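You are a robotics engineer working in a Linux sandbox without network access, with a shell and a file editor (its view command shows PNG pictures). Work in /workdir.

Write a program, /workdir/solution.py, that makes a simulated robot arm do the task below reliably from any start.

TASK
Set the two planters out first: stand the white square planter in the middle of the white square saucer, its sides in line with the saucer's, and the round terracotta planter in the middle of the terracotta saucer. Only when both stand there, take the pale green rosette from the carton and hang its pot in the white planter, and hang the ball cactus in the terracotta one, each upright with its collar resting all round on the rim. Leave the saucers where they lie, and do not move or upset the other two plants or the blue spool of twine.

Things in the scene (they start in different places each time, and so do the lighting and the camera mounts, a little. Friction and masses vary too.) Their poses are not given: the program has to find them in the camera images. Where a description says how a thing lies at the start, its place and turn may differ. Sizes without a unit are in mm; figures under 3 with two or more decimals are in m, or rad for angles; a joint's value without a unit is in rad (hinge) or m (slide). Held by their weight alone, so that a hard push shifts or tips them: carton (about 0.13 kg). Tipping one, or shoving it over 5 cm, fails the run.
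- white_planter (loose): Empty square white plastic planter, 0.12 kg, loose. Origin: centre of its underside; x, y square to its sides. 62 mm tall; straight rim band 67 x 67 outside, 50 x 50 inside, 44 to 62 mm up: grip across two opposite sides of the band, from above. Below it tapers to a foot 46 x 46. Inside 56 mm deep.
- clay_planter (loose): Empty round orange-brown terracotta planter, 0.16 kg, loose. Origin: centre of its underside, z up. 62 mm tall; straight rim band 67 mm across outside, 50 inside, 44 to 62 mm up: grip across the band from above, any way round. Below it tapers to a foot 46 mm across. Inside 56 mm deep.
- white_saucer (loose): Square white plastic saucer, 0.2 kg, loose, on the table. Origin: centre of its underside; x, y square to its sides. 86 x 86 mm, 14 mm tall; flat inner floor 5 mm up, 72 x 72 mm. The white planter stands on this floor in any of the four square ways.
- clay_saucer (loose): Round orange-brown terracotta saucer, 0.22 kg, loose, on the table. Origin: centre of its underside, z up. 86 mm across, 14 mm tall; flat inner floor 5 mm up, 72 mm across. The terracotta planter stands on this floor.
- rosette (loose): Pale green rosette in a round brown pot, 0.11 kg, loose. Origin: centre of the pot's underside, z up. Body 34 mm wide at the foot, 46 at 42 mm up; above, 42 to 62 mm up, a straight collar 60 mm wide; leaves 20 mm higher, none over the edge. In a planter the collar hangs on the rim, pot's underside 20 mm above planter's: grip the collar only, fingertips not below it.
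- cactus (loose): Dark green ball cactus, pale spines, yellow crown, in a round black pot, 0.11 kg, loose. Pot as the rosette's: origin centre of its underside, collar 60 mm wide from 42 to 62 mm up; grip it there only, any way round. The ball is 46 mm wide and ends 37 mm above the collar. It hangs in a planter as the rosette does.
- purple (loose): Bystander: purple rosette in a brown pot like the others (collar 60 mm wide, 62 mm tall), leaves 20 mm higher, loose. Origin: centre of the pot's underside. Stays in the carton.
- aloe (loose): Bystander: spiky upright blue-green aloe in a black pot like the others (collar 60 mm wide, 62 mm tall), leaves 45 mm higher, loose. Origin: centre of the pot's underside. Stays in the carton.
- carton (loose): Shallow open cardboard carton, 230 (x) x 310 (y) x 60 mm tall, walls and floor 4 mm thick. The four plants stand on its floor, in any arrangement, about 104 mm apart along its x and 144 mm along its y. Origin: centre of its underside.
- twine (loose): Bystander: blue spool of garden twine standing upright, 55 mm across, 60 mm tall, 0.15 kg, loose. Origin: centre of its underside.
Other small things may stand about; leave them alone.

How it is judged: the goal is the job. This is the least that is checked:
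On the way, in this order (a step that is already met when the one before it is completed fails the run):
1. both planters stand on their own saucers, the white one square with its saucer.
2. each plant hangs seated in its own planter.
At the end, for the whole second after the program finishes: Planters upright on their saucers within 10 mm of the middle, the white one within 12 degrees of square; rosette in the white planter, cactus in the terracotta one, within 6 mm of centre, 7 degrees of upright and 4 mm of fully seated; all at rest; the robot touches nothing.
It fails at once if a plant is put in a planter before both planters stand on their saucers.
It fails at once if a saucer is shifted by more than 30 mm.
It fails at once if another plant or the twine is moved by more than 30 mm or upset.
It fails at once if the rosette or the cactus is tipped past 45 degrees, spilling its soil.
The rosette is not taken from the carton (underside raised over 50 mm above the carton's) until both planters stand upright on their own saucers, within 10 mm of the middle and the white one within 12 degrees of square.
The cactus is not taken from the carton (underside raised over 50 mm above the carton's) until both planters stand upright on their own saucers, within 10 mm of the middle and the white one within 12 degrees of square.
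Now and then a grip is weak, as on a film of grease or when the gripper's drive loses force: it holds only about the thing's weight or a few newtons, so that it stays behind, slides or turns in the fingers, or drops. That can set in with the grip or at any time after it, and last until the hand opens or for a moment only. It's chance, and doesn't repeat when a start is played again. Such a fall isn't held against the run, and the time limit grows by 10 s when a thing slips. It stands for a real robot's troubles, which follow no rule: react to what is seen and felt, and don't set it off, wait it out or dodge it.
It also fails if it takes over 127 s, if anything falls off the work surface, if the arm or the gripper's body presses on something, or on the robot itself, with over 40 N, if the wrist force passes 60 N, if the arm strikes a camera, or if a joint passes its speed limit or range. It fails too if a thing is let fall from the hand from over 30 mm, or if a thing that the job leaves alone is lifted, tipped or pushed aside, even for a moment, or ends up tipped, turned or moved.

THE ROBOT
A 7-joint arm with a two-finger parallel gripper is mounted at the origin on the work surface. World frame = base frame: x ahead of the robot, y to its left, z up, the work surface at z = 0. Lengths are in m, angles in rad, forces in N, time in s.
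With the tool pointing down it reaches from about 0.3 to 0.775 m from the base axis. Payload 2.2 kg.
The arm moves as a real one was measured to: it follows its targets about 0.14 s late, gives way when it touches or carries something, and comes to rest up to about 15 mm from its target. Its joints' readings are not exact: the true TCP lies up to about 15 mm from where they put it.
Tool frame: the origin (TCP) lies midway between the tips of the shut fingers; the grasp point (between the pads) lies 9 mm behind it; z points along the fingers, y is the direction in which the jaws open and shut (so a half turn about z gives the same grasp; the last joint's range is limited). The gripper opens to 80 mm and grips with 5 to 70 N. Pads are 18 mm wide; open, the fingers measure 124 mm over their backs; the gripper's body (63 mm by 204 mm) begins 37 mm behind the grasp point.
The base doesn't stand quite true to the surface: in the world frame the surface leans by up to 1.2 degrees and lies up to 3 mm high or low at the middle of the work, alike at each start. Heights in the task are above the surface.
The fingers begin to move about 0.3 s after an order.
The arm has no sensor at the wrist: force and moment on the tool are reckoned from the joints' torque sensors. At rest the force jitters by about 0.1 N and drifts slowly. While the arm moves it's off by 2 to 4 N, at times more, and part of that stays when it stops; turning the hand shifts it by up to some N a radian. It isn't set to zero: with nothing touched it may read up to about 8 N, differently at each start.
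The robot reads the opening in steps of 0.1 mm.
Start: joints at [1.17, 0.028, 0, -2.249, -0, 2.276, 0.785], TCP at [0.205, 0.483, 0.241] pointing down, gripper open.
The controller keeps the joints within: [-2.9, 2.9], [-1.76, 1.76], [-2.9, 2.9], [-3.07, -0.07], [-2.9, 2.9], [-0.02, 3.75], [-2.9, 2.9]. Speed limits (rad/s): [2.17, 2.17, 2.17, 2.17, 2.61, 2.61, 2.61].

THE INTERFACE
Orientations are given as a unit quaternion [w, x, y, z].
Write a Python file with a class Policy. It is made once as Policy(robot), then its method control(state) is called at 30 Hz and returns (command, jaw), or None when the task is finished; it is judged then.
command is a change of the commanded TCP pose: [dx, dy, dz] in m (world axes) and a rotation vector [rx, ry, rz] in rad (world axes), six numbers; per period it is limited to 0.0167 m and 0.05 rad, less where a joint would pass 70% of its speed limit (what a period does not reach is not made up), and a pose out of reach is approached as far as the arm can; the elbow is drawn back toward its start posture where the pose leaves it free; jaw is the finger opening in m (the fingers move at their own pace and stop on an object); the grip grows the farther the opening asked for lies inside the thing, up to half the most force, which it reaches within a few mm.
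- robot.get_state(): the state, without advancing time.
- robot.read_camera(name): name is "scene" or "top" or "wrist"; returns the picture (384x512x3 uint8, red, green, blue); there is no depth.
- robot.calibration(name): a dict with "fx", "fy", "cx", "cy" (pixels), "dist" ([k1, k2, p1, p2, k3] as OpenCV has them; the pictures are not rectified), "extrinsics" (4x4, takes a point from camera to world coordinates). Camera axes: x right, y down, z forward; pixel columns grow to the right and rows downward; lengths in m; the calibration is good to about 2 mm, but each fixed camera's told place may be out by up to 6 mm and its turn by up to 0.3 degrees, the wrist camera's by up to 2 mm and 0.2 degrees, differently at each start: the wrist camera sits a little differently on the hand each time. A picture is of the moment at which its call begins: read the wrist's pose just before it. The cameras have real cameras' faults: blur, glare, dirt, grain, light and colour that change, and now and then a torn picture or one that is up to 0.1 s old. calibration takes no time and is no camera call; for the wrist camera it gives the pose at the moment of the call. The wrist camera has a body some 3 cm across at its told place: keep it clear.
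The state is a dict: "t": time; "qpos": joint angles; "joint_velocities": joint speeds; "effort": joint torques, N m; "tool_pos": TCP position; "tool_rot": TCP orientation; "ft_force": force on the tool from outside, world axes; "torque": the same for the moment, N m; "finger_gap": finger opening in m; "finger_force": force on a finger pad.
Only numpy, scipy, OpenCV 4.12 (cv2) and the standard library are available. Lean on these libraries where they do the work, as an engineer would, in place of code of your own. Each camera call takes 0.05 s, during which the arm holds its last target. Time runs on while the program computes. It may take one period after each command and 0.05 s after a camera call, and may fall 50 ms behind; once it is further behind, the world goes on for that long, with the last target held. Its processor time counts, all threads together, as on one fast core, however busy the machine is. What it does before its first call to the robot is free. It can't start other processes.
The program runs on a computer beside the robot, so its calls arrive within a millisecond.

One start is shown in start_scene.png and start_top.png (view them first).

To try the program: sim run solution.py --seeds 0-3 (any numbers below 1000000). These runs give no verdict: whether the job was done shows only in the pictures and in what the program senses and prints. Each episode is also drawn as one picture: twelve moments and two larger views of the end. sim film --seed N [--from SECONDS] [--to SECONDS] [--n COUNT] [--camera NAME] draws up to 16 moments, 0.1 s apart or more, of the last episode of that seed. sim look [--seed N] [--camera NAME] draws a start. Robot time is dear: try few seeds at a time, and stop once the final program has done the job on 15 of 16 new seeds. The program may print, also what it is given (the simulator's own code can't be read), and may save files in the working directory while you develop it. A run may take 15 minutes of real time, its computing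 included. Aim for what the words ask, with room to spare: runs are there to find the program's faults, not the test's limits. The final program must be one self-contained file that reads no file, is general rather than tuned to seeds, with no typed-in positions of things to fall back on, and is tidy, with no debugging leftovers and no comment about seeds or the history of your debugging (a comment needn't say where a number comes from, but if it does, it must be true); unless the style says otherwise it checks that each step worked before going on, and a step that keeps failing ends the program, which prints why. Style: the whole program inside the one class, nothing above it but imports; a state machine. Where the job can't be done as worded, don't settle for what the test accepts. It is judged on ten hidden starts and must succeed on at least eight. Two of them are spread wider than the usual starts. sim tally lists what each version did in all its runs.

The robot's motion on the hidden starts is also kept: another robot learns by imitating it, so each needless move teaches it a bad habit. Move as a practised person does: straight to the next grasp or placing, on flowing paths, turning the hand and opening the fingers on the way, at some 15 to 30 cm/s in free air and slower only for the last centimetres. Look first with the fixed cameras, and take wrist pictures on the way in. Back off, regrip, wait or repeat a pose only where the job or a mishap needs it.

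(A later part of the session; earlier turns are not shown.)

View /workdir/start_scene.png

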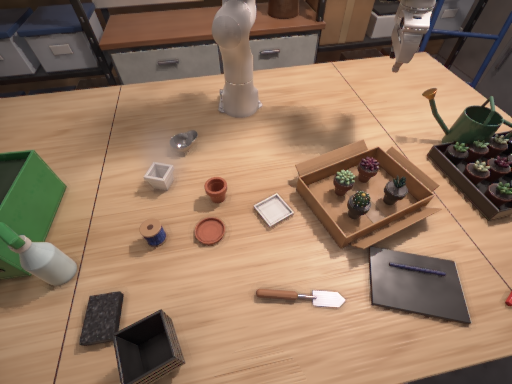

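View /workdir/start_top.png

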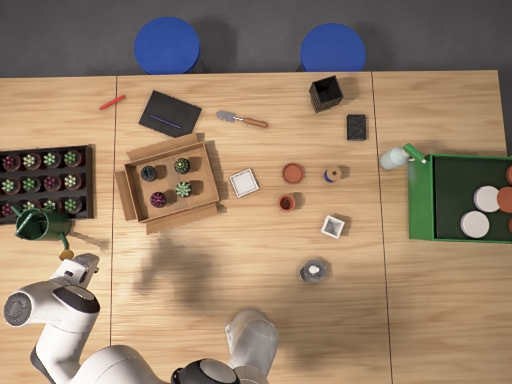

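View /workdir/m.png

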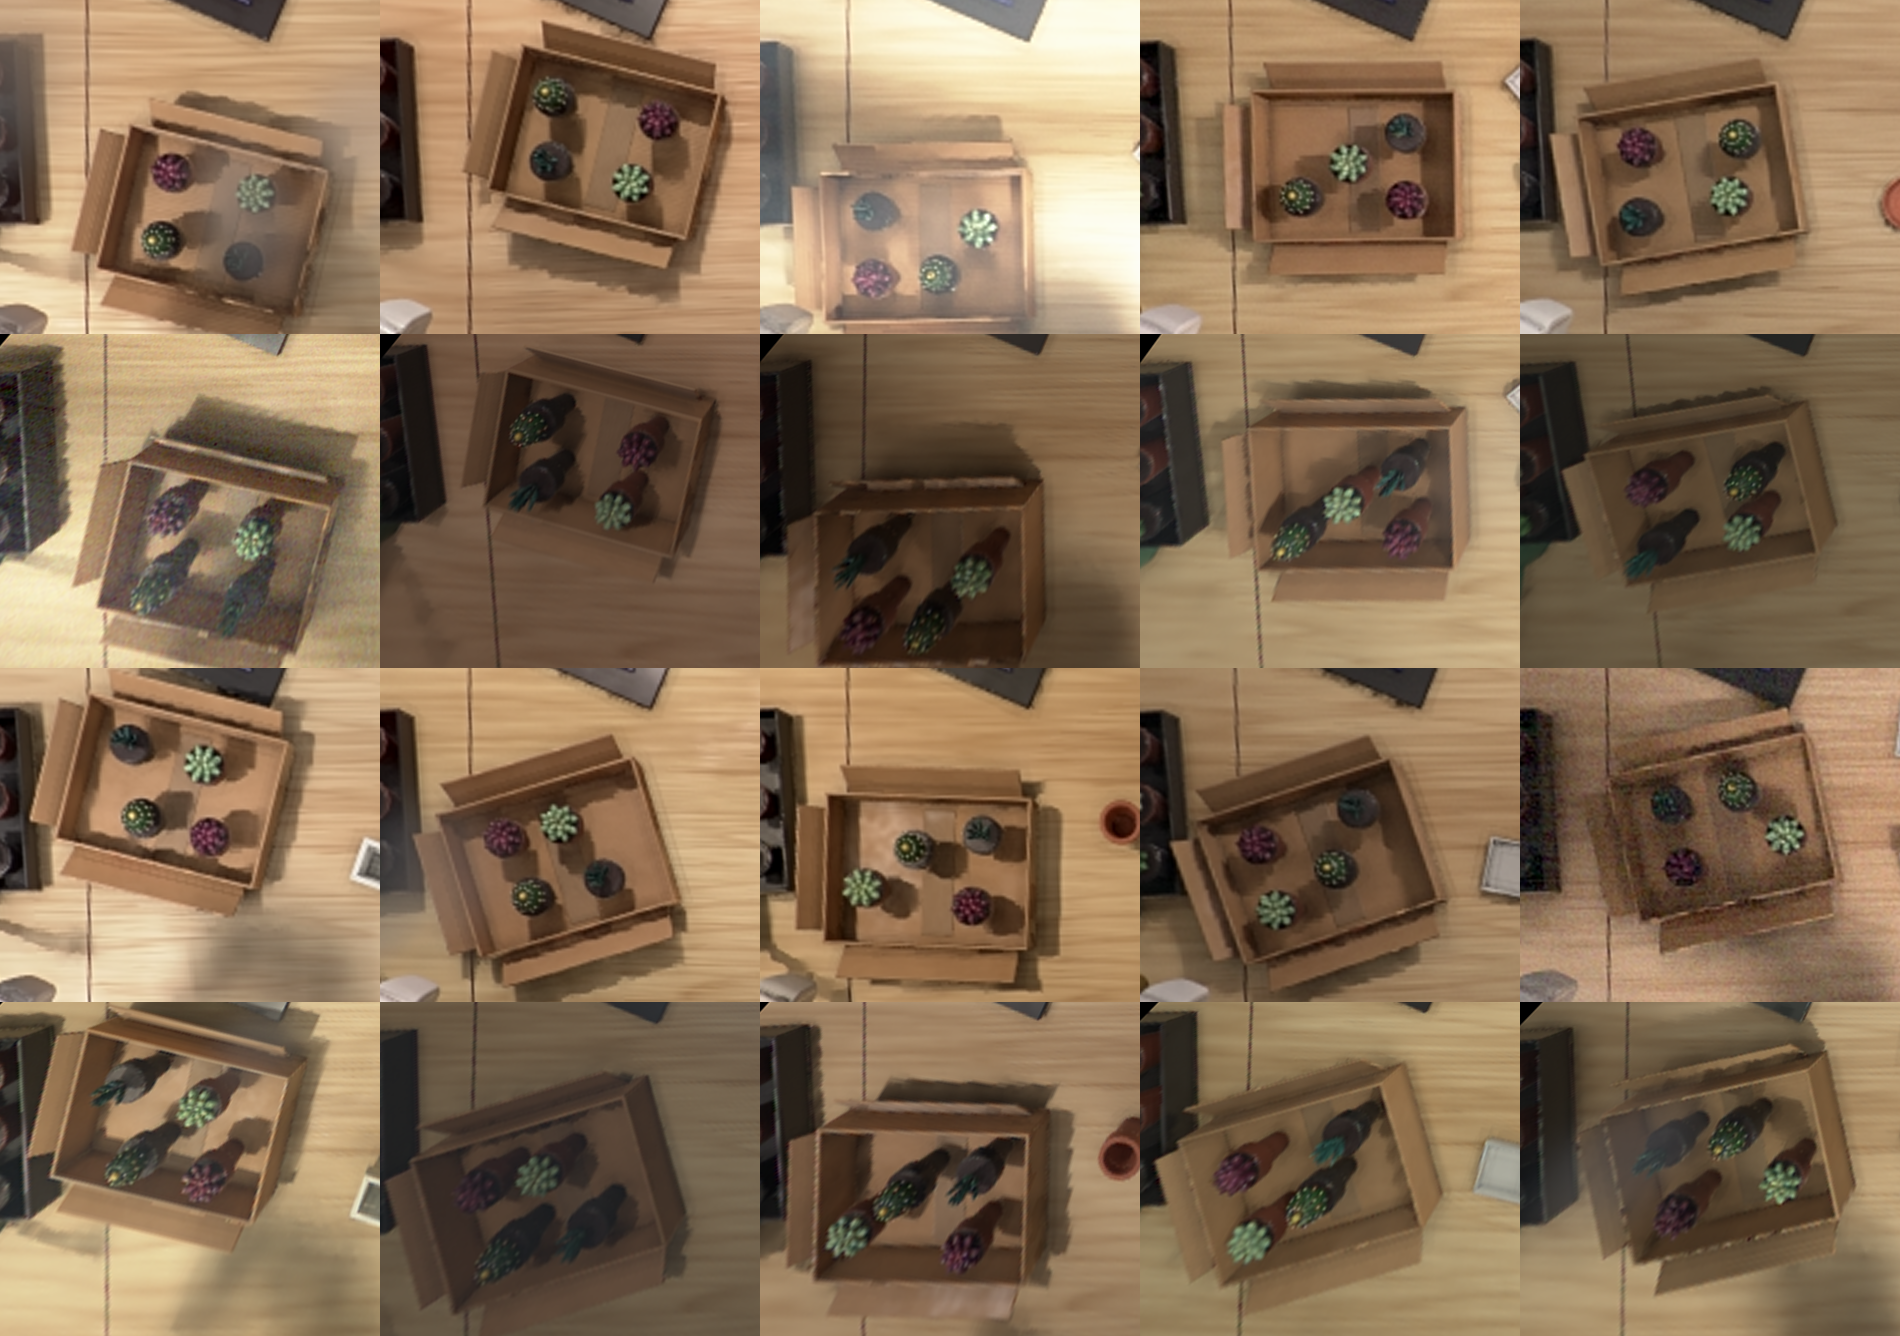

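```bash
cd /workdir; cat > det.py <<'E'
import cv2,numpy as np,pickle,time
from scipy.optimize import linear_sum_assignment
cv2.setNumThreads(1)
class D:
    CELL=0.004
    def __init__(s):
        s.gx,s.gy=np.meshgrid(np.arange(0.10,0.90,s.CELL,dtype='f'),np.arange(-0.76,0.76,s.CELL,dtype='f'),indexing='ij')
        r=np.hypot(s.gx,s.gy); s.reach=(r>.27)&(r<.81)
    @staticmethod
    def project(cal,x,y,z):
        E=cal['extrinsics'].astype('f');x=x-E[0,3];y=y-E[1,3];z=z-E[2,3]
        d=np.maximum(x*E[0,2]+y*E[1,2]+z*E[2,2],0.01)
        u=(x*E[0,0]+y*E[1,0]+z*E[2,0])/d;v=(x*E[0,1]+y*E[1,1]+z*E[2,1])/d
        k1,k2,p1,p2,k3=map(float,cal['dist']);r=np.minimum(u*u+v*v,2.);f=1+r*(k1+r*(k2+r*k3))
        return (cal['fx']*(u*f+2*p1*u*v+p2*(r+2*u*u))+cal['cx']).astype('f'),(cal['fy']*(v*f+p1*(r+2*v*v)+2*p2*u*v)+cal['cy']).astype('f')
    @staticmethod
    def colours(im):
        im=im.astype('f');lg=cv2.log(im+0.12*float(np.median(im[::8,::8]))+1)
        return cv2.transform(lg,np.float32([[.17,.17,.17],[2,-2,0],[.75,.75,-1.5]]))
    def plan(s,view,z):
        return cv2.remap(view[0],*s.project(view[1],s.gx,s.gy,z),cv2.INTER_LINEAR,borderMode=cv2.BORDER_REPLICATE)
    def template(s,square,bands,yaw):
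        n=int(np.ceil(bands[0][0]*(1.35 if square else 1)/s.CELL))+2
        a=(np.arange((2*n+1)*4)-(2*n+1)*2+.5)*s.CELL/4;x,y=np.meshgrid(a,a,indexing='ij')
        c,si=np.cos(yaw),np.sin(yaw)
        r=np.maximum(abs(c*x+si*y),abs(c*y-si*x)) if square else np.hypot(x,y)
        t=np.zeros(r.shape+(3,),'f')
        for R,col in bands:t[r<R]=col
        return cv2.GaussianBlur(cv2.resize(t,(2*n+1,)*2,interpolation=cv2.INTER_AREA),(0,0),.6)
    def match(s,img,t):
        n=len(t)//2
        return cv2.copyMakeBorder(cv2.matchTemplate(img,t,cv2.TM_CCOEFF_NORMED),n,n,n,n,cv2.BORDER_CONSTANT)
    LOOK={'white_saucer':(True,.012,[(.043,(.05,-.25,-.45))]),
          'white_planter':(True,.062,[(.0335,(.08,-.25,-.45)),(.025,(-.22,-.25,-.45))]),
          'clay_saucer':(False,.012,[(.043,(-.25,.7,.05))]),
          'clay_planter':(False,.062,[(.0335,(-.2,.7,.05)),(.025,(-.55,.9,0))])}
    def find(s,views,name,free):
        sq,z,bands=s.LOOK[name];plans=[s.plan(v,z) for v in views]
        yaws=np.arange(0,np.pi/2-.01,np.pi/16) if sq else [0.]
        sc=[];
        for yaw in yaws:
            t=s.template(sq,bands,yaw);m=[s.match(p,t) for p in plans]
            sc.append((m[0]+cv2.dilate(m[1],np.ones((5,5)))*.7+m[1]*.3)/2*free)
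        sc=np.array(sc);k,i,j=np.unravel_index(sc.argmax(),sc.shape)
        far=np.hypot(s.gx-s.gx[i,j],s.gy-s.gy[i,j])>.05
        return np.array([s.gx[i,j],s.gy[i,j],yaws[k]]),sc[k,i,j],(sc.max(0)*far).max()
    def carton(s,views):
        J=0
        for v in views:
            p=s.plan(v,.06)[...,0];gx=cv2.Sobel(p,-1,0,1,ksize=1);gy=cv2.Sobel(p,-1,1,0,ksize=1)
            n=gx*gx+gy*gy+.04**2
            J=J+np.dstack([(gx*gx-gy*gy)/n,2*gx*gy/n])
        J=cv2.GaussianBlur(J,(0,0),1.)
        top=s.plan(views[0],.04);top=top-np.median(top[s.reach][::16],axis=0)
        brown=((top[...,0]<-.08)&(top[...,0]>-.6)&(top[...,1]>-.05)&(top[...,2]>-.1)).astype('f')
        fill=cv2.blur(brown,(55,55))
        best=(-9,)
        u=np.linspace(-1,1,17)[1:-1]
        i0,j0=np.unravel_index((cv2.blur(brown,(65,65))*s.reach).argmax(),fill.shape)
        for yaw in np.radians(np.arange(-90,90,2)):
            c,si=np.cos(yaw),np.sin(yaw);n=70
            M=np.float32([[c,si,j0-n*(c+si)],[-si,c,i0-n*(c-si)]])
            w=cv2.warpAffine(J,M,(2*n+1,)*2,flags=cv2.INTER_LINEAR|cv2.WARP_INVERSE_MAP)
            e=w[...,0]*np.cos(2*yaw)+w[...,1]*np.sin(2*yaw)
            a,b=28,38
            ex=cv2.blur(e,(2*b+1,1))[:,b:-b];ey=-cv2.blur(e,(1,2*a+1))[a:-a]
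            sc=ex[:-2*a]+ex[2*a:]+ey[:,:-2*b]+ey[:,2*b:]
            i,j=np.unravel_index(sc.argmax(),sc.shape)
            if sc[i,j]>best[0]:
                jj,ii=M@[j+b,i+a,1];best=(sc[i,j],np.array([s.gx[0,0]+ii*s.CELL,s.gy[0,0]+jj*s.CELL,yaw]))
        return best[1],best[0]
    def plants(s,views,carton):
        c,si=np.cos(carton[2]),np.sin(carton[2]);x=s.gx-carton[0];y=s.gy-carton[1]
        inside=(abs(c*x+si*y)<.085)&(abs(c*y-si*x)<.125)
        p=s.plan(views[0],.07);floor=np.median(p[inside],axis=0)
        odd=np.linalg.norm(cv2.GaussianBlur(p-floor,(0,0),1.)*np.float32([1,.7,1]),axis=2)
        odd=np.minimum(odd,np.percentile(odd[inside],88))
        t=s.template(False,[(.03,(1,1,1))],0)[...,0]
        sc=cv2.filter2D(odd,-1,t-t.mean())*inside
        out=[];F=[]
        q=s.plan(views[1],.08)
        for k in range(4):
            i,j=np.unravel_index(sc.argmax(),sc.shape);out.append([s.gx[i,j],s.gy[i,j]])
            r=np.hypot(s.gx-s.gx[i,j],s.gy-s.gy[i,j]);sc[r<.06]=-9
            f=[]
            for im in (p,q):
                v=im[r<.021];f+=[*v.mean(0),v[:,0].std()]
            F.append(f)
        F=np.array(F);F-=F.mean(0);F=F[:,:4]+.5*F[:,4:]
        W=np.array([[2,-.5,0,0],[0,-.5,1.5,4],[0,1.5,-.5,0],[-1,-.5,-.5,-4]])
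        S=W@F.T;r,cx=linear_sum_assignment(-S)
        return np.array(out)[cx],F[cx]
if __name__=='__main__':
    cals=pickle.load(open('data/cals.pkl','rb'));d=D();ims=[];FF=[];RES={}
    for s in range(48):
        raw=[cv2.imread(f'looks/{c}_{s}.png')[...,::-1] for c in ('top','scene')]
        t=time.time();views=[(d.colours(r),cals[c,s]) for r,c in zip(raw,('top','scene'))]
        o=cv2.remap(raw[0].copy(),*d.project(cals['top',s],d.gx,d.gy,.06),1)
        px=lambda p:(int(round((p[1]-d.gy[0,0])/d.CELL)),int(round((p[0]-d.gx[0,0])/d.CELL)))
        ca,cs=d.carton(views);pl,F=d.plants(views,ca);FF.append(F)
        c,si=np.cos(ca[2]),np.sin(ca[2]);x=d.gx-ca[0];y=d.gy-ca[1]
        free=d.reach&~((abs(c*x+si*y)<.14)&(abs(c*y-si*x)<.18))
        cv2.polylines(o,[np.array([px(ca[:2]+[c*a-si*b,si*a+c*b]) for a,b in [(.115,.155),(.115,-.155),(-.115,-.155),(-.115,.155)]])],True,(0,255,255))
        for p,col in zip(pl,[(0,255,0),(255,255,0),(255,0,255),(0,100,255)]):cv2.circle(o,px(p),9,col)
        txt='';RES[s]={'carton':ca,'plants':pl}
        for n,col in zip(d.LOOK,[(0,0,255),(0,0,0),(255,0,0),(0,255,0)]):
            p,a,b=d.find(views,n,free);cv2.circle(o,px(p),15,col);txt+=' %.2f/%.2f'%(a,b);RES[s][n]=p
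        print(s,'%.2f'%cs,txt,'%.2fs'%(time.time()-t));ims.append(o[25:175,25:355][::-1,::-1])
    FF=np.array(FF);np.set_printoptions(precision=2,suppress=True);print(FF.mean(0),FF.std(0),sep='\n')
    cv2.imwrite('m.png',np.vstack([np.hstack(ims[i:i+6]) for i in range(0,48,6)])[...,::-1])
    pickle.dump(RES,open('data/res.pkl','wb'))
E
python3 det.py
```

View /workdir/m.png

```text
0 1.31  0.90/0.61 0.85/0.72 0.88/0.52 0.85/0.54 0.63s
1 3.50  0.85/0.58 0.89/0.70 0.91/0.58 0.86/0.60 0.57s
2 3.71  0.90/0.54 0.80/0.60 0.70/0.48 0.76/0.50 0.48s
3 4.51  0.88/0.65 0.75/0.67 0.91/0.55 0.81/0.51 0.42s
4 3.37  0.89/0.51 0.77/0.57 0.89/0.52 0.77/0.52 0.43s
5 1.53  0.87/0.59 0.81/0.68 0.84/0.53 0.78/0.53 0.44s
6 2.42  0.87/0.52 0.72/0.68 0.85/0.49 0.78/0.55 0.41s
7 3.62  0.91/0.72 0.77/0.53 0.65/0.58 0.69/0.48 0.42s
8 1.16  0.76/0.53 0.80/0.55 0.78/0.52 0.77/0.49 0.46s
9 3.61  0.85/0.58 0.82/0.71 0.89/0.52 0.84/0.54 0.42s
10 3.65  0.89/0.56 0.85/0.74 0.89/0.58 0.79/0.56 0.42s
11 2.75  0.80/0.45 0.69/0.55 0.83/0.47 0.78/0.56 0.44s
12 4.79  0.90/0.67 0.84/0.62 0.88/0.56 0.84/0.57 0.43s
13 4.20  0.89/0.59 0.83/0.66 0.88/0.52 0.81/0.58 0.52s
14 4.11  0.88/0.60 0.78/0.59 0.87/0.54 0.80/0.55 0.49s
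15 3.43  0.91/0.69 0.71/0.58 0.85/0.74 0.74/0.41 0.45s
16 3.04  0.81/0.62 0.78/0.53 0.78/0.51 0.65/0.52 0.42s
17 1.46  0.88/0.55 0.81/0.71 0.89/0.53 0.83/0.58 0.49s
18 3.37  0.85/0.54 0.79/0.57 0.75/0.59 0.90/0.49 0.42s
19 3.80  0.79/0.64 0.79/0.56 0.88/0.62 0.82/0.42 0.42s
20 1.79  0.89/0.49 0.69/0.58 0.65/0.50 0.80/0.46 0.42s
21 3.33  0.88/0.58 0.87/0.67 0.89/0.55 0.81/0.64 0.42s
22 3.64  0.81/0.55 0.57/0.49 0.88/0.56 0.64/0.54 0.42s
23 3.49  0.89/0.48 0.73/0.59 0.88/0.59 0.76/0.56 0.41s
24 4.24  0.93/0.54 0.85/0.69 0.88/0.49 0.81/0.58 0.42s
25 2.95  0.88/0.59 0.79/0.62 0.88/0.53 0.75/0.55 0.42s
26 2.15  0.89/0.53 0.83/0.56 0.85/0.53 0.80/0.53 0.41s
27 4.29  0.90/0.72 0.79/0.53 0.87/0.53 0.61/0.57 0.42s
28 2.57  0.84/0.50 0.78/0.64 0.87/0.55 0.84/0.59 0.42s
29 4.72  0.91/0.59 0.84/0.67 0.90/0.51 0.74/0.55 0.42s
30 4.65  0.90/0.66 0.83/0.61 0.88/0.58 0.82/0.46 0.42s
31 2.94  0.89/0.50 0.85/0.64 0.77/0.53 0.76/0.51 0.42s
32 5.17  0.91/0.60 0.81/0.65 0.87/0.55 0.84/0.51 0.45s
33 4.33  0.91/0.60 0.87/0.71 0.89/0.57 0.86/0.56 0.48s
34 3.74  0.85/0.66 0.71/0.65 0.84/0.61 0.72/0.54 0.49s
35 2.64  0.90/0.50 0.87/0.56 0.82/0.56 0.77/0.54 0.43s
36 4.48  0.89/0.70 0.80/0.64 0.91/0.59 0.77/0.56 0.41s
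37 1.46  0.87/0.60 0.79/0.67 0.86/0.55 0.83/0.53 0.43s
38 3.52  0.82/0.57 0.70/0.57 0.80/0.54 0.68/0.59 0.41s
39 4.47  0.79/0.58 0.72/0.67 0.79/0.50 0.72/0.62 0.43s
40 4.65  0.92/0.54 0.82/0.68 0.85/0.53 0.75/0.53 0.44s
41 4.19  0.94/0.66 0.83/0.61 0.91/0.62 0.85/0.59 0.52s
42 3.74  0.85/0.63 0.71/0.67 0.81/0.51 0.79/0.62 0.52s
43 3.93  0.90/0.58 0.87/0.74 0.89/0.49 0.66/0.57 0.41s
44 3.45  0.92/0.53 0.66/0.59 0.93/0.58 0.86/0.57 0.43s
45 3.28  0.83/0.47 0.78/0.67 0.77/0.51 0.78/0.50 0.43s
46 1.81  0.82/0.53 0.82/0.64 0.87/0.54 0.79/0.58 0.43s
47 5.03  0.93/0.65 0.74/0.63 0.86/0.57 0.82/0.58 0.43s
[[ 0.28 -0.43  0.13  0.  ]
 [-0.06 -0.24  0.2   0.02]
 [-0.08  0.93 -0.11  0.01]
 [-0.14 -0.26 -0.22 -0.03]]
[[0.1  0.23 0.09 0.04]
 [0.06 0.21 0.15 0.03]
 [0.07 0.32 0.13 0.02]
 [0.07 0.2  0.11 0.03]]
```

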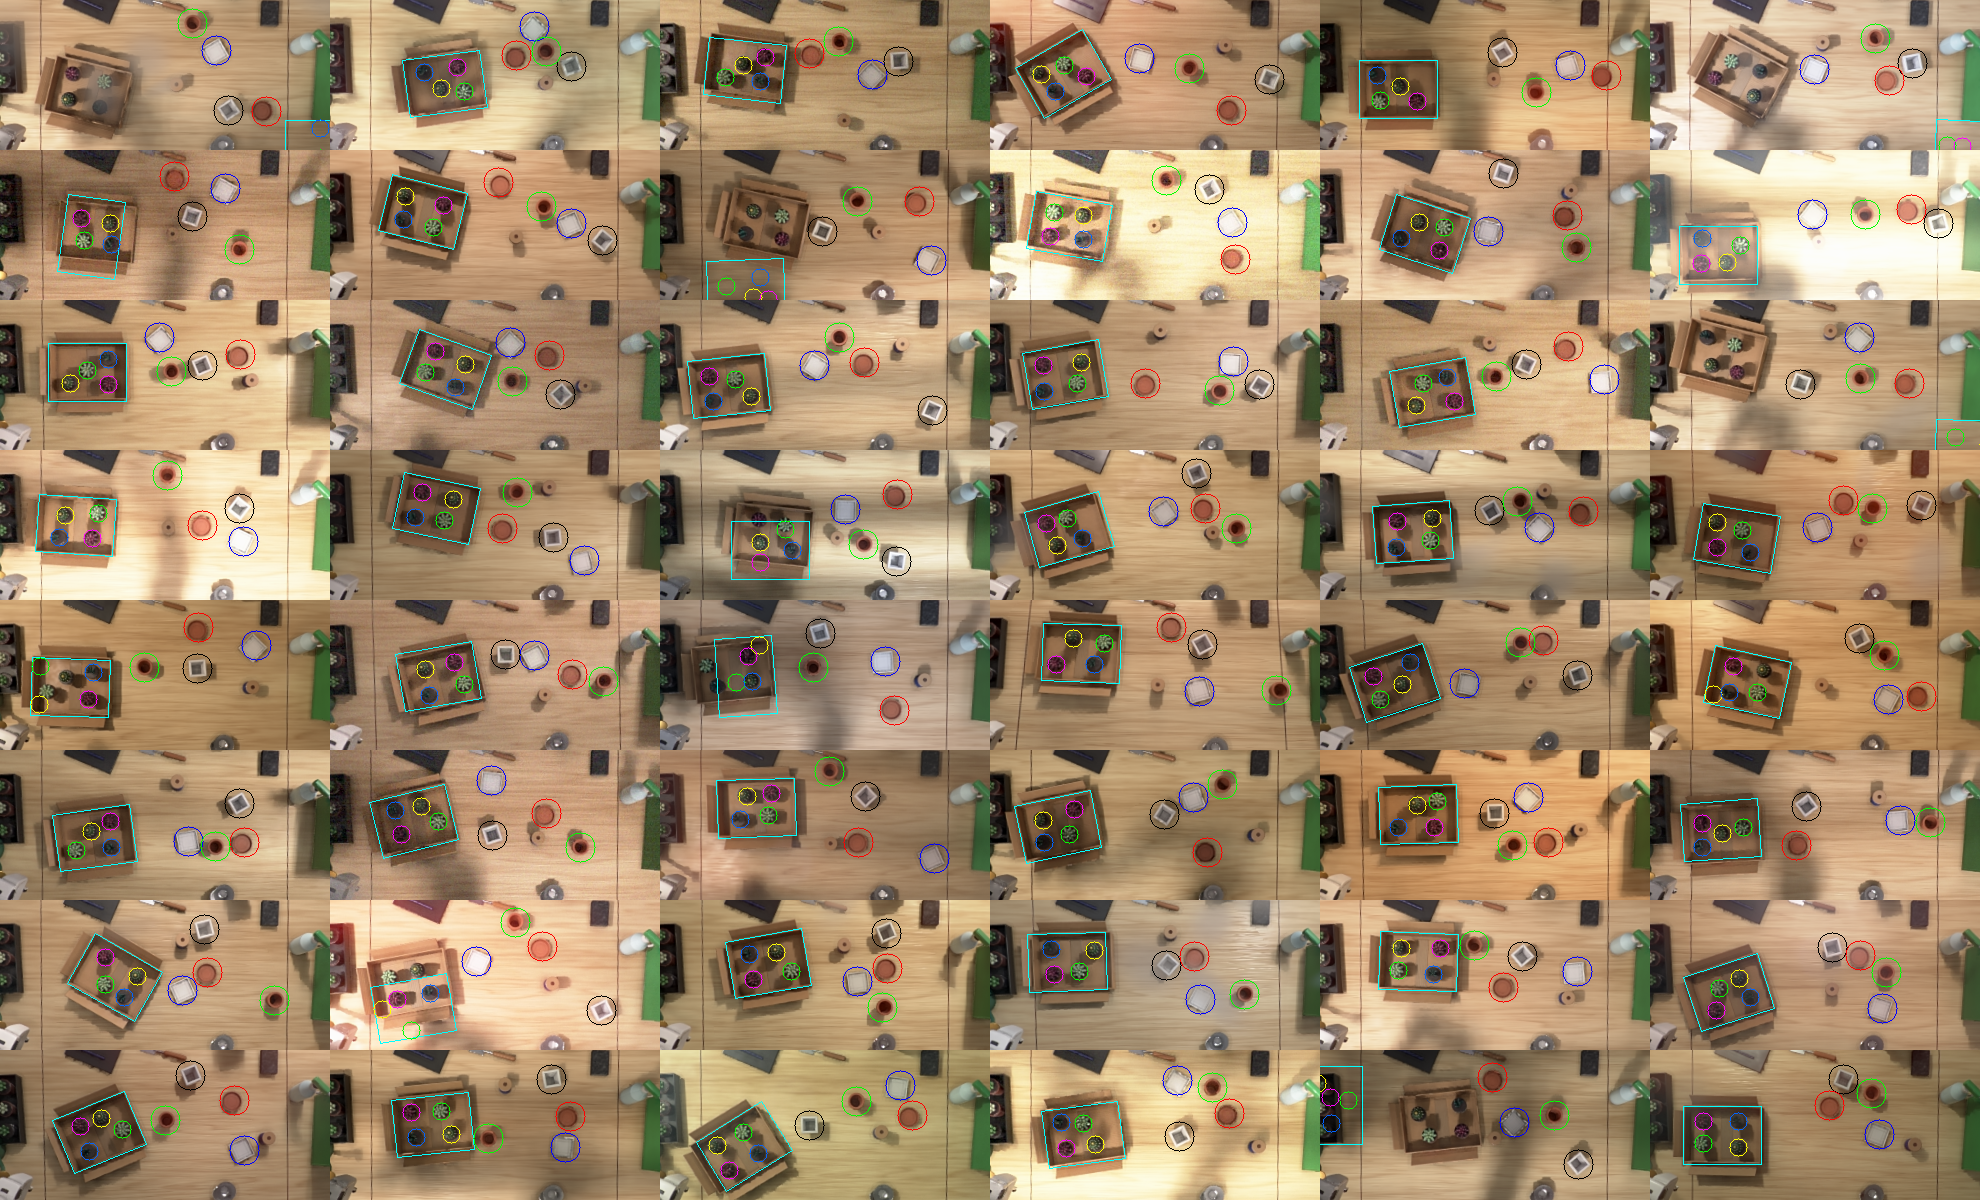

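```bash
cd /workdir; cat > prof.py <<'E'
from det import *
cals=pickle.load(open('data/cals.pkl','rb'));d=D();RES=pickle.load(open('data/res.pkl','rb'))
bad=[0,5,6,8,17,20,24,26,29,37,46]
np.set_printoptions(precision=2,suppress=True,linewidth=200)
acc={}
for s in range(48):
    views=[(d.colours(cv2.imread(f'looks/{c}_{s}.png')[...,::-1]),cals[c,s]) for c in ('top','scene')]
    it=[(n,RES[s][n],*d.LOOK[n][:2]) for n in d.LOOK]
    if s not in bad: it+=[(n,[*p,0],False,.072) for n,p in zip(['ros','cac','pur','alo'],RES[s]['plants'])]
    for n,p,sq,z in it:
        x=d.gx-p[0];y=d.gy-p[1];c,si=np.cos(p[2]),np.sin(p[2])
        r=np.maximum(abs(c*x+si*y),abs(c*y-si*x)) if sq else np.hypot(x,y)
        for k,v in enumerate(views):
            im=d.plan(v,z);b=np.array([im[(r>=a)&(r<a+.005)].mean(0) for a in np.arange(0,.06,.005)])
            acc.setdefault((n,k),[]).append(b-(b[-2] if n in d.LOOK else b[8]))
for k,v in acc.items():print(k);print(np.mean(v,0).T)
E
python3 prof.py
```

```text
('white_saucer', 0)
[[ 0.15  0.15  0.15  0.15  0.14  0.13  0.09  0.06  0.02 -0.02  0.    0.02]
 [-0.26 -0.26 -0.26 -0.26 -0.26 -0.25 -0.24 -0.21 -0.13 -0.03  0.   -0.  ]
 [-0.41 -0.41 -0.41 -0.41 -0.41 -0.4  -0.39 -0.36 -0.23 -0.07  0.    0.01]]
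('white_saucer', 1)
[[ 0.14  0.14  0.13  0.13  0.12  0.11  0.08  0.01 -0.03 -0.01  0.    0.01]
 [-0.22 -0.22 -0.22 -0.22 -0.22 -0.21 -0.19 -0.14 -0.08 -0.03  0.    0.02]
 [-0.34 -0.34 -0.34 -0.34 -0.34 -0.33 -0.31 -0.24 -0.14 -0.06  0.    0.04]]
('white_planter', 0)
[[-0.18 -0.17 -0.14 -0.1   0.01  0.13  0.09 -0.01 -0.03 -0.01  0.    0.01]
 [-0.18 -0.19 -0.19 -0.2  -0.23 -0.24 -0.17 -0.05  0.    0.    0.   -0.  ]
 [-0.38 -0.39 -0.39 -0.39 -0.4  -0.4  -0.29 -0.1  -0.01  0.    0.   -0.  ]]
('white_planter', 1)
[[-0.12 -0.11 -0.08 -0.02  0.03  0.05  0.05  0.03  0.01  0.    0.    0.01]
 [-0.2  -0.2  -0.2  -0.21 -0.2  -0.18 -0.14 -0.09 -0.04 -0.01  0.    0.  ]
 [-0.36 -0.36 -0.37 -0.37 -0.34 -0.3  -0.23 -0.15 -0.07 -0.02  0.    0.01]]
('clay_saucer', 0)
[[-0.14 -0.14 -0.14 -0.15 -0.16 -0.16 -0.22 -0.27 -0.15 -0.05  0.    0.02]
 [ 0.6   0.6   0.6   0.6   0.61  0.59  0.64  0.62  0.31  0.07  0.   -0.01]
 [ 0.2   0.2   0.2   0.2   0.2   0.19  0.23  0.27  0.12  0.02  0.    0.  ]]
('clay_saucer', 1)
[[-0.1  -0.11 -0.11 -0.11 -0.12 -0.14 -0.16 -0.19 -0.15 -0.07  0.    0.03]
 [ 0.49  0.49  0.49  0.49  0.49  0.49  0.47  0.41  0.27  0.11  0.   -0.05]
 [ 0.15  0.15  0.14  0.14  0.14  0.14  0.14  0.13  0.09  0.03  0.   -0.01]]
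('clay_planter', 0)
[[-0.62 -0.6  -0.57 -0.52 -0.36 -0.18 -0.11 -0.05 -0.03 -0.01  0.    0.01]
 [ 0.98  0.98  0.97  0.97  0.83  0.57  0.33  0.11  0.02  0.01  0.   -0.  ]
 [ 0.33  0.35  0.39  0.41  0.34  0.19  0.12  0.04  0.01  0.    0.   -0.  ]]
('clay_planter', 1)
[[-0.45 -0.44 -0.41 -0.34 -0.26 -0.21 -0.15 -0.08 -0.04 -0.01  0.    0.01]
 [ 0.75  0.75  0.74  0.68  0.6   0.53  0.4   0.23  0.1   0.03  0.   -0.02]
 [ 0.22  0.23  0.23  0.22  0.19  0.18  0.14  0.08  0.04  0.01  0.   -0.01]]
('ros', 0)
[[ 0.1   0.12  0.09  0.06 -0.02 -0.08 -0.03 -0.    0.    0.    0.   -0.  ]
 [-0.69 -0.71 -0.74 -0.73 -0.6  -0.28 -0.07 -0.01  0.    0.    0.    0.01]
 [-0.24 -0.27 -0.29 -0.31 -0.26 -0.14 -0.07 -0.02  0.    0.    0.01  0.01]]
('ros', 1)
[[-0.01  0.02 -0.01 -0.03 -0.03 -0.02 -0.02 -0.01  0.   -0.01 -0.02 -0.01]
 [-0.48 -0.46 -0.38 -0.29 -0.2  -0.11 -0.06 -0.03  0.    0.05  0.07  0.08]
 [-0.21 -0.21 -0.2  -0.17 -0.14 -0.09 -0.05 -0.02  0.    0.02  0.03  0.03]]
('cac', 0)
[[-0.15 -0.15 -0.15 -0.17 -0.21 -0.18 -0.05 -0.    0.    0.   -0.   -0.  ]
 [-0.66 -0.63 -0.56 -0.49 -0.35 -0.19 -0.08 -0.03  0.    0.01  0.01  0.02]
 [-0.18 -0.17 -0.17 -0.22 -0.25 -0.17 -0.09 -0.03  0.    0.01  0.02  0.02]]
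('cac', 1)
[[-0.21 -0.2  -0.18 -0.17 -0.14 -0.11 -0.06 -0.03  0.    0.01  0.02  0.03]
 [-0.34 -0.32 -0.27 -0.24 -0.21 -0.15 -0.09 -0.05  0.    0.02  0.05  0.08]
 [-0.18 -0.2  -0.21 -0.2  -0.18 -0.13 -0.08 -0.04  0.    0.02  0.03  0.04]]
('pur', 0)
[[-0.1  -0.14 -0.19 -0.22 -0.26 -0.18 -0.03  0.    0.   -0.01 -0.01 -0.01]
 [ 0.55  0.56  0.52  0.43  0.35  0.2   0.04  0.    0.    0.    0.01  0.01]
 [-0.49 -0.49 -0.5  -0.49 -0.38 -0.2  -0.09 -0.02  0.    0.01  0.01  0.01]]
('pur', 1)
[[-0.17 -0.16 -0.15 -0.14 -0.11 -0.08 -0.05 -0.02  0.    0.01  0.01  0.02]
 [ 0.17  0.16  0.14  0.13  0.11  0.09  0.07  0.03  0.   -0.02 -0.03 -0.05]
 [-0.31 -0.32 -0.31 -0.27 -0.21 -0.13 -0.08 -0.04  0.    0.03  0.05  0.06]]
('alo', 0)
[[-0.28 -0.28 -0.26 -0.23 -0.22 -0.17 -0.04 -0.    0.   -0.   -0.   -0.  ]
 [-0.76 -0.7  -0.59 -0.48 -0.35 -0.17 -0.07 -0.02  0.    0.01  0.01  0.01]
 [-0.62 -0.6  -0.57 -0.54 -0.47 -0.28 -0.12 -0.03  0.    0.01  0.01  0.01]]
('alo', 1)
[[-0.16 -0.15 -0.14 -0.13 -0.11 -0.09 -0.06 -0.03  0.    0.01  0.03  0.04]
 [-0.16 -0.17 -0.18 -0.17 -0.16 -0.13 -0.08 -0.04  0.    0.02  0.04  0.06]
 [-0.31 -0.31 -0.3  -0.28 -0.24 -0.18 -0.13 -0.06  0.    0.03  0.05  0.07]]
```

```bash
cd /workdir; python3 - <<'E'
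s=open('det.py').read()
a=s.index("    LOOK=");b=s.index("    def find")
s=s[:a]+'''    LOOK={'white_saucer':(True,.012,[(.043,(.05,-.22,-.37)),(.034,(.14,-.25,-.40))]),
          'clay_saucer':(False,.012,[(.043,(-.26,.62,.25)),(.034,(-.14,.6,.2))]),
          'white_planter':(True,.062,[(.0335,(.16,-.24,-.4)),(.024,(-.16,-.19,-.39))]),
          'clay_planter':(False,.062,[(.0335,(-.13,.5,.17)),(.024,(-.58,.97,.37))])}
    PL={'rosette':(.08,-.72,-.29),'cactus':(-.17,-.52,-.2),'purple':(-.21,.45,-.47),'aloe':(-.24,-.52,-.54)}
'''+s[b:]
a=s.index("    def carton");b=s.index("if __name__")
s=s[:a]+'''    def carton(s,views):
        J=0
        for v in views:
            p=s.plan(v,.06)[...,0];gx=cv2.Sobel(p,-1,0,1,ksize=1);gy=cv2.Sobel(p,-1,1,0,ksize=1)
            n=gx*gx+gy*gy+.04**2
            J=J+np.dstack([(gx*gx-gy*gy)/n,2*gx*gy/n])
        J=cv2.GaussianBlur(J,(0,0),1.)
        top=s.plan(views[0],.072)
        maps=[s.match(top,s.template(False,[(.029,c)],0)) for c in s.PL.values()]
        near=sum(cv2.dilate(m*s.reach,np.ones((41,41))) for m in maps)
        i0,j0=np.unravel_index(cv2.blur(near*s.reach,(15,15)).argmax(),near.shape)
        best=(-9,)
        for yaw in np.radians(np.arange(-90,90,2)):
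            c,si=np.cos(yaw),np.sin(yaw);n=68
            M=np.float32([[c,si,j0-n*(c+si)],[-si,c,i0-n*(c-si)]])
            w=cv2.warpAffine(J,M,(2*n+1,)*2,flags=cv2.INTER_LINEAR|cv2.WARP_INVERSE_MAP)
            e=w[...,0]*np.cos(2*yaw)+w[...,1]*np.sin(2*yaw)
            a,b=28,38
            ex=cv2.blur(e,(2*b+1,1))[:,b:-b];ey=-cv2.blur(e,(1,2*a+1))[a:-a]
            sc=ex[:-2*a]+ex[2*a:]+ey[:,:-2*b]+ey[:,2*b:]
            i,j=np.unravel_index(sc.argmax(),sc.shape)
            if sc[i,j]>best[0]:
                jj,ii=M@[j+b,i+a,1];best=(sc[i,j],np.array([s.gx[0,0]+ii*s.CELL,s.gy[0,0]+jj*s.CELL,yaw]))
        s.maps=maps
        return best[1],best[0]
    def plants(s,views,carton):
        c,si=np.cos(carton[2]),np.sin(carton[2]);x=s.gx-carton[0];y=s.gy-carton[1]
        inside=(abs(c*x+si*y)<.085)&(abs(c*y-si*x)<.125)
        sc=np.max(s.maps,0)*inside
        out=[];F=[];s.q=[]
        p=s.plan(views[0],.075);q=s.plan(views[1],.085)
        for k in range(4):
            i,j=np.unravel_index(sc.argmax(),sc.shape);out.append([s.gx[i,j],s.gy[i,j]]);s.q.append(sc[i,j])
            r=np.hypot(s.gx-s.gx[i,j],s.gy-s.gy[i,j]);sc[r<.06]=-9
            f=[]
            for im in (p,q):
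                v=im[r<.021];f+=[*v.mean(0),v[:,0].std()]
            F.append(f)
        s.q.append(sc.max())
        F=np.array(F);F-=F.mean(0);F=F[:,:4]+.5*F[:,4:]
        W=np.array([[3,-.5,0,0],[0,-.5,1.5,4],[0,1.5,-.5,0],[-1,-.5,-.5,-4]])
        S=W@F.T;r,cx=linear_sum_assignment(-S);S=S[:,cx]
        s.margin=min(S[a,a]+S[b,b]-S[a,b]-S[b,a] for a in range(4) for b in range(a))
        return np.array(out)[cx],F[cx]
'''+s[b:]
s=s.replace("RES[s][n]=p\n","RES[s][n]=p;free=free&(np.hypot(d.gx-p[0],d.gy-p[1])>.06)\n").replace("print(s,'%.2f'%cs,","print(s,'%.2f'%cs,np.round(d.q,2),'%.2f'%d.margin,")
open('det.py','w').write(s)
E
python3 det.py
```

View /workdir/m.png

```text
0 3.38 [0.84 0.84 0.78 0.73 0.18] 1.52  0.92/0.58 0.91/0.49 0.87/0.71 0.85/0.39 0.44s
1 3.60 [0.9  0.9  0.87 0.82 0.27] 0.71  0.87/0.55 0.91/0.54 0.89/0.68 0.81/0.48 0.43s
2 3.72 [0.75 0.74 0.73 0.56 0.28] 1.32  0.90/0.52 0.73/0.48 0.83/0.55 0.84/0.53 0.43s
3 4.54 [0.78 0.77 0.77 0.71 0.39] 1.63  0.91/0.62 0.95/0.56 0.79/0.65 0.89/0.44 0.43s
4 3.37 [0.84 0.81 0.78 0.74 0.3 ] 1.47  0.90/0.48 0.91/0.51 0.80/0.53 0.82/0.43 0.43s
5 3.81 [0.85 0.83 0.79 0.75 0.35] 0.83  0.88/0.56 0.90/0.53 0.84/0.66 0.83/0.42 0.42s
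6 2.97 [0.8  0.78 0.75 0.62 0.17] 1.08  0.90/0.51 0.90/0.46 0.75/0.64 0.77/0.36 0.43s
7 3.68 [0.81 0.8  0.78 0.74 0.3 ] 1.25  0.91/0.69 0.68/0.59 0.78/0.52 0.76/0.41 0.42s
8 4.36 [0.82 0.81 0.79 0.77 0.37] 1.53  0.78/0.53 0.83/0.53 0.83/0.51 0.87/0.41 0.42s
9 3.67 [0.78 0.76 0.72 0.66 0.32] 1.04  0.84/0.55 0.92/0.50 0.83/0.69 0.86/0.49 0.43s
10 3.75 [0.87 0.85 0.84 0.76 0.44] 1.45  0.90/0.56 0.94/0.58 0.87/0.72 0.83/0.40 0.43s
11 2.75 [0.92 0.9  0.85 0.62 0.43] 0.92  0.82/0.47 0.85/0.44 0.71/0.43 0.72/0.44 0.44s
12 4.79 [0.85 0.83 0.81 0.76 0.35] 1.13  0.90/0.62 0.91/0.54 0.85/0.58 0.86/0.44 0.44s
13 4.23 [0.85 0.83 0.8  0.75 0.25] 1.52  0.91/0.57 0.91/0.49 0.85/0.63 0.83/0.44 0.44s
14 4.08 [0.86 0.85 0.84 0.82 0.27] 1.57  0.90/0.57 0.92/0.53 0.82/0.57 0.84/0.43 0.45s
15 3.42 [0.88 0.85 0.82 0.8  0.4 ] 1.22  0.93/0.68 0.88/0.72 0.73/0.57 0.77/0.44 0.44s
16 3.06 [0.82 0.8  0.78 0.76 0.36] 0.93  0.83/0.59 0.74/0.44 0.80/0.52 0.63/0.44 0.45s
17 4.14 [0.82 0.82 0.79 0.68 0.24] 0.95  0.90/0.53 0.93/0.52 0.83/0.69 0.88/0.44 0.44s
18 3.37 [0.85 0.84 0.82 0.8  0.24] 0.99  0.85/0.53 0.77/0.57 0.81/0.55 0.91/0.43 0.45s
19 3.80 [0.85 0.83 0.81 0.76 0.17] 1.07  0.79/0.59 0.91/0.61 0.81/0.54 0.87/0.43 0.46s
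20 4.44 [0.85 0.83 0.83 0.79 0.19] 1.06  0.90/0.49 0.67/0.49 0.71/0.52 0.87/0.47 0.45s
21 3.29 [0.85 0.78 0.76 0.71 0.22] 0.95  0.87/0.54 0.89/0.53 0.88/0.64 0.81/0.52 0.46s
22 3.70 [0.8  0.77 0.76 0.72 0.29] 1.03  0.82/0.50 0.92/0.56 0.56/0.47 0.69/0.44 0.45s
23 3.50 [0.83 0.8  0.77 0.72 0.37] 1.00  0.89/0.46 0.91/0.61 0.76/0.50 0.84/0.57 0.45s
24 4.20 [0.81 0.75 0.73 0.54 0.29] 1.31  0.94/0.54 0.91/0.49 0.87/0.66 0.87/0.50 0.46s
25 2.96 [0.85 0.83 0.78 0.77 0.3 ] 1.15  0.91/0.58 0.91/0.52 0.82/0.60 0.75/0.44 0.45s
26 3.52 [0.91 0.85 0.84 0.82 0.3 ] 1.10  0.91/0.53 0.89/0.53 0.86/0.53 0.85/0.44 0.45s
27 4.33 [0.83 0.83 0.81 0.73 0.28] 1.56  0.91/0.69 0.91/0.54 0.82/0.37 0.68/0.57 0.46s
28 2.58 [0.88 0.82 0.8  0.79 0.32] 1.08  0.84/0.49 0.89/0.52 0.79/0.62 0.85/0.39 0.46s
29 4.68 [0.73 0.71 0.71 0.54 0.24] 0.98  0.91/0.57 0.92/0.48 0.86/0.63 0.73/0.51 0.46s
30 4.60 [0.87 0.86 0.81 0.73 0.29] 1.22  0.91/0.61 0.90/0.56 0.85/0.58 0.88/0.47 0.48s
31 2.95 [0.85 0.82 0.75 0.73 0.3 ] 1.09  0.90/0.49 0.81/0.51 0.85/0.59 0.77/0.40 0.70s
32 5.12 [0.83 0.83 0.79 0.72 0.32] 0.87  0.92/0.57 0.92/0.54 0.85/0.62 0.87/0.44 0.81s
33 4.35 [0.86 0.84 0.78 0.7  0.27] 1.25  0.92/0.57 0.90/0.55 0.90/0.70 0.89/0.42 0.81s
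34 3.73 [0.81 0.77 0.77 0.67 0.3 ] 1.03  0.86/0.62 0.89/0.63 0.73/0.54 0.81/0.52 0.55s
35 2.64 [0.85 0.84 0.83 0.76 0.34] 0.71  0.91/0.48 0.85/0.56 0.89/0.53 0.81/0.42 0.49s
36 4.54 [0.85 0.85 0.84 0.79 0.23] 1.32  0.91/0.66 0.95/0.58 0.83/0.61 0.79/0.50 0.51s
37 4.57 [0.77 0.76 0.76 0.59 0.29] 1.49  0.88/0.57 0.91/0.55 0.82/0.64 0.90/0.47 0.48s
38 3.50 [0.81 0.81 0.81 0.7  0.39] 1.14  0.83/0.53 0.76/0.52 0.70/0.54 0.70/0.42 0.47s
39 4.45 [0.86 0.85 0.82 0.82 0.38] 1.06  0.80/0.57 0.81/0.50 0.73/0.65 0.73/0.45 0.48s
40 4.69 [0.83 0.83 0.81 0.72 0.36] 1.28  0.94/0.52 0.89/0.53 0.85/0.66 0.80/0.51 0.48s
41 4.17 [0.89 0.87 0.82 0.74 0.28] 0.99  0.94/0.63 0.92/0.59 0.85/0.57 0.83/0.45 0.50s
42 3.73 [0.86 0.85 0.81 0.73 0.35] 1.15  0.86/0.59 0.83/0.51 0.72/0.64 0.84/0.53 0.47s
43 3.91 [0.85 0.84 0.82 0.73 0.25] 0.80  0.91/0.56 0.92/0.46 0.89/0.72 0.61/0.41 0.47s
44 3.46 [0.86 0.85 0.74 0.72 0.24] 0.80  0.92/0.49 0.94/0.55 0.67/0.56 0.84/0.50 0.48s
45 3.26 [0.88 0.87 0.84 0.77 0.22] 0.72  0.83/0.44 0.79/0.49 0.79/0.64 0.79/0.41 0.47s
46 4.10 [0.85 0.8  0.78 0.78 0.45] 1.36  0.84/0.52 0.92/0.54 0.83/0.59 0.86/0.41 0.46s
47 5.03 [0.85 0.82 0.76 0.73 0.21] 1.34  0.93/0.61 0.91/0.58 0.77/0.60 0.87/0.51 0.47s
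[[ 0.31 -0.52  0.13  0.  ]
 [-0.05 -0.35  0.22  0.02]
 [-0.1   1.13 -0.12  0.01]
 [-0.16 -0.26 -0.23 -0.03]]
[[0.04 0.08 0.03 0.02]
 [0.05 0.07 0.05 0.02]
 [0.04 0.14 0.03 0.02]
 [0.05 0.09 0.04 0.02]]
```

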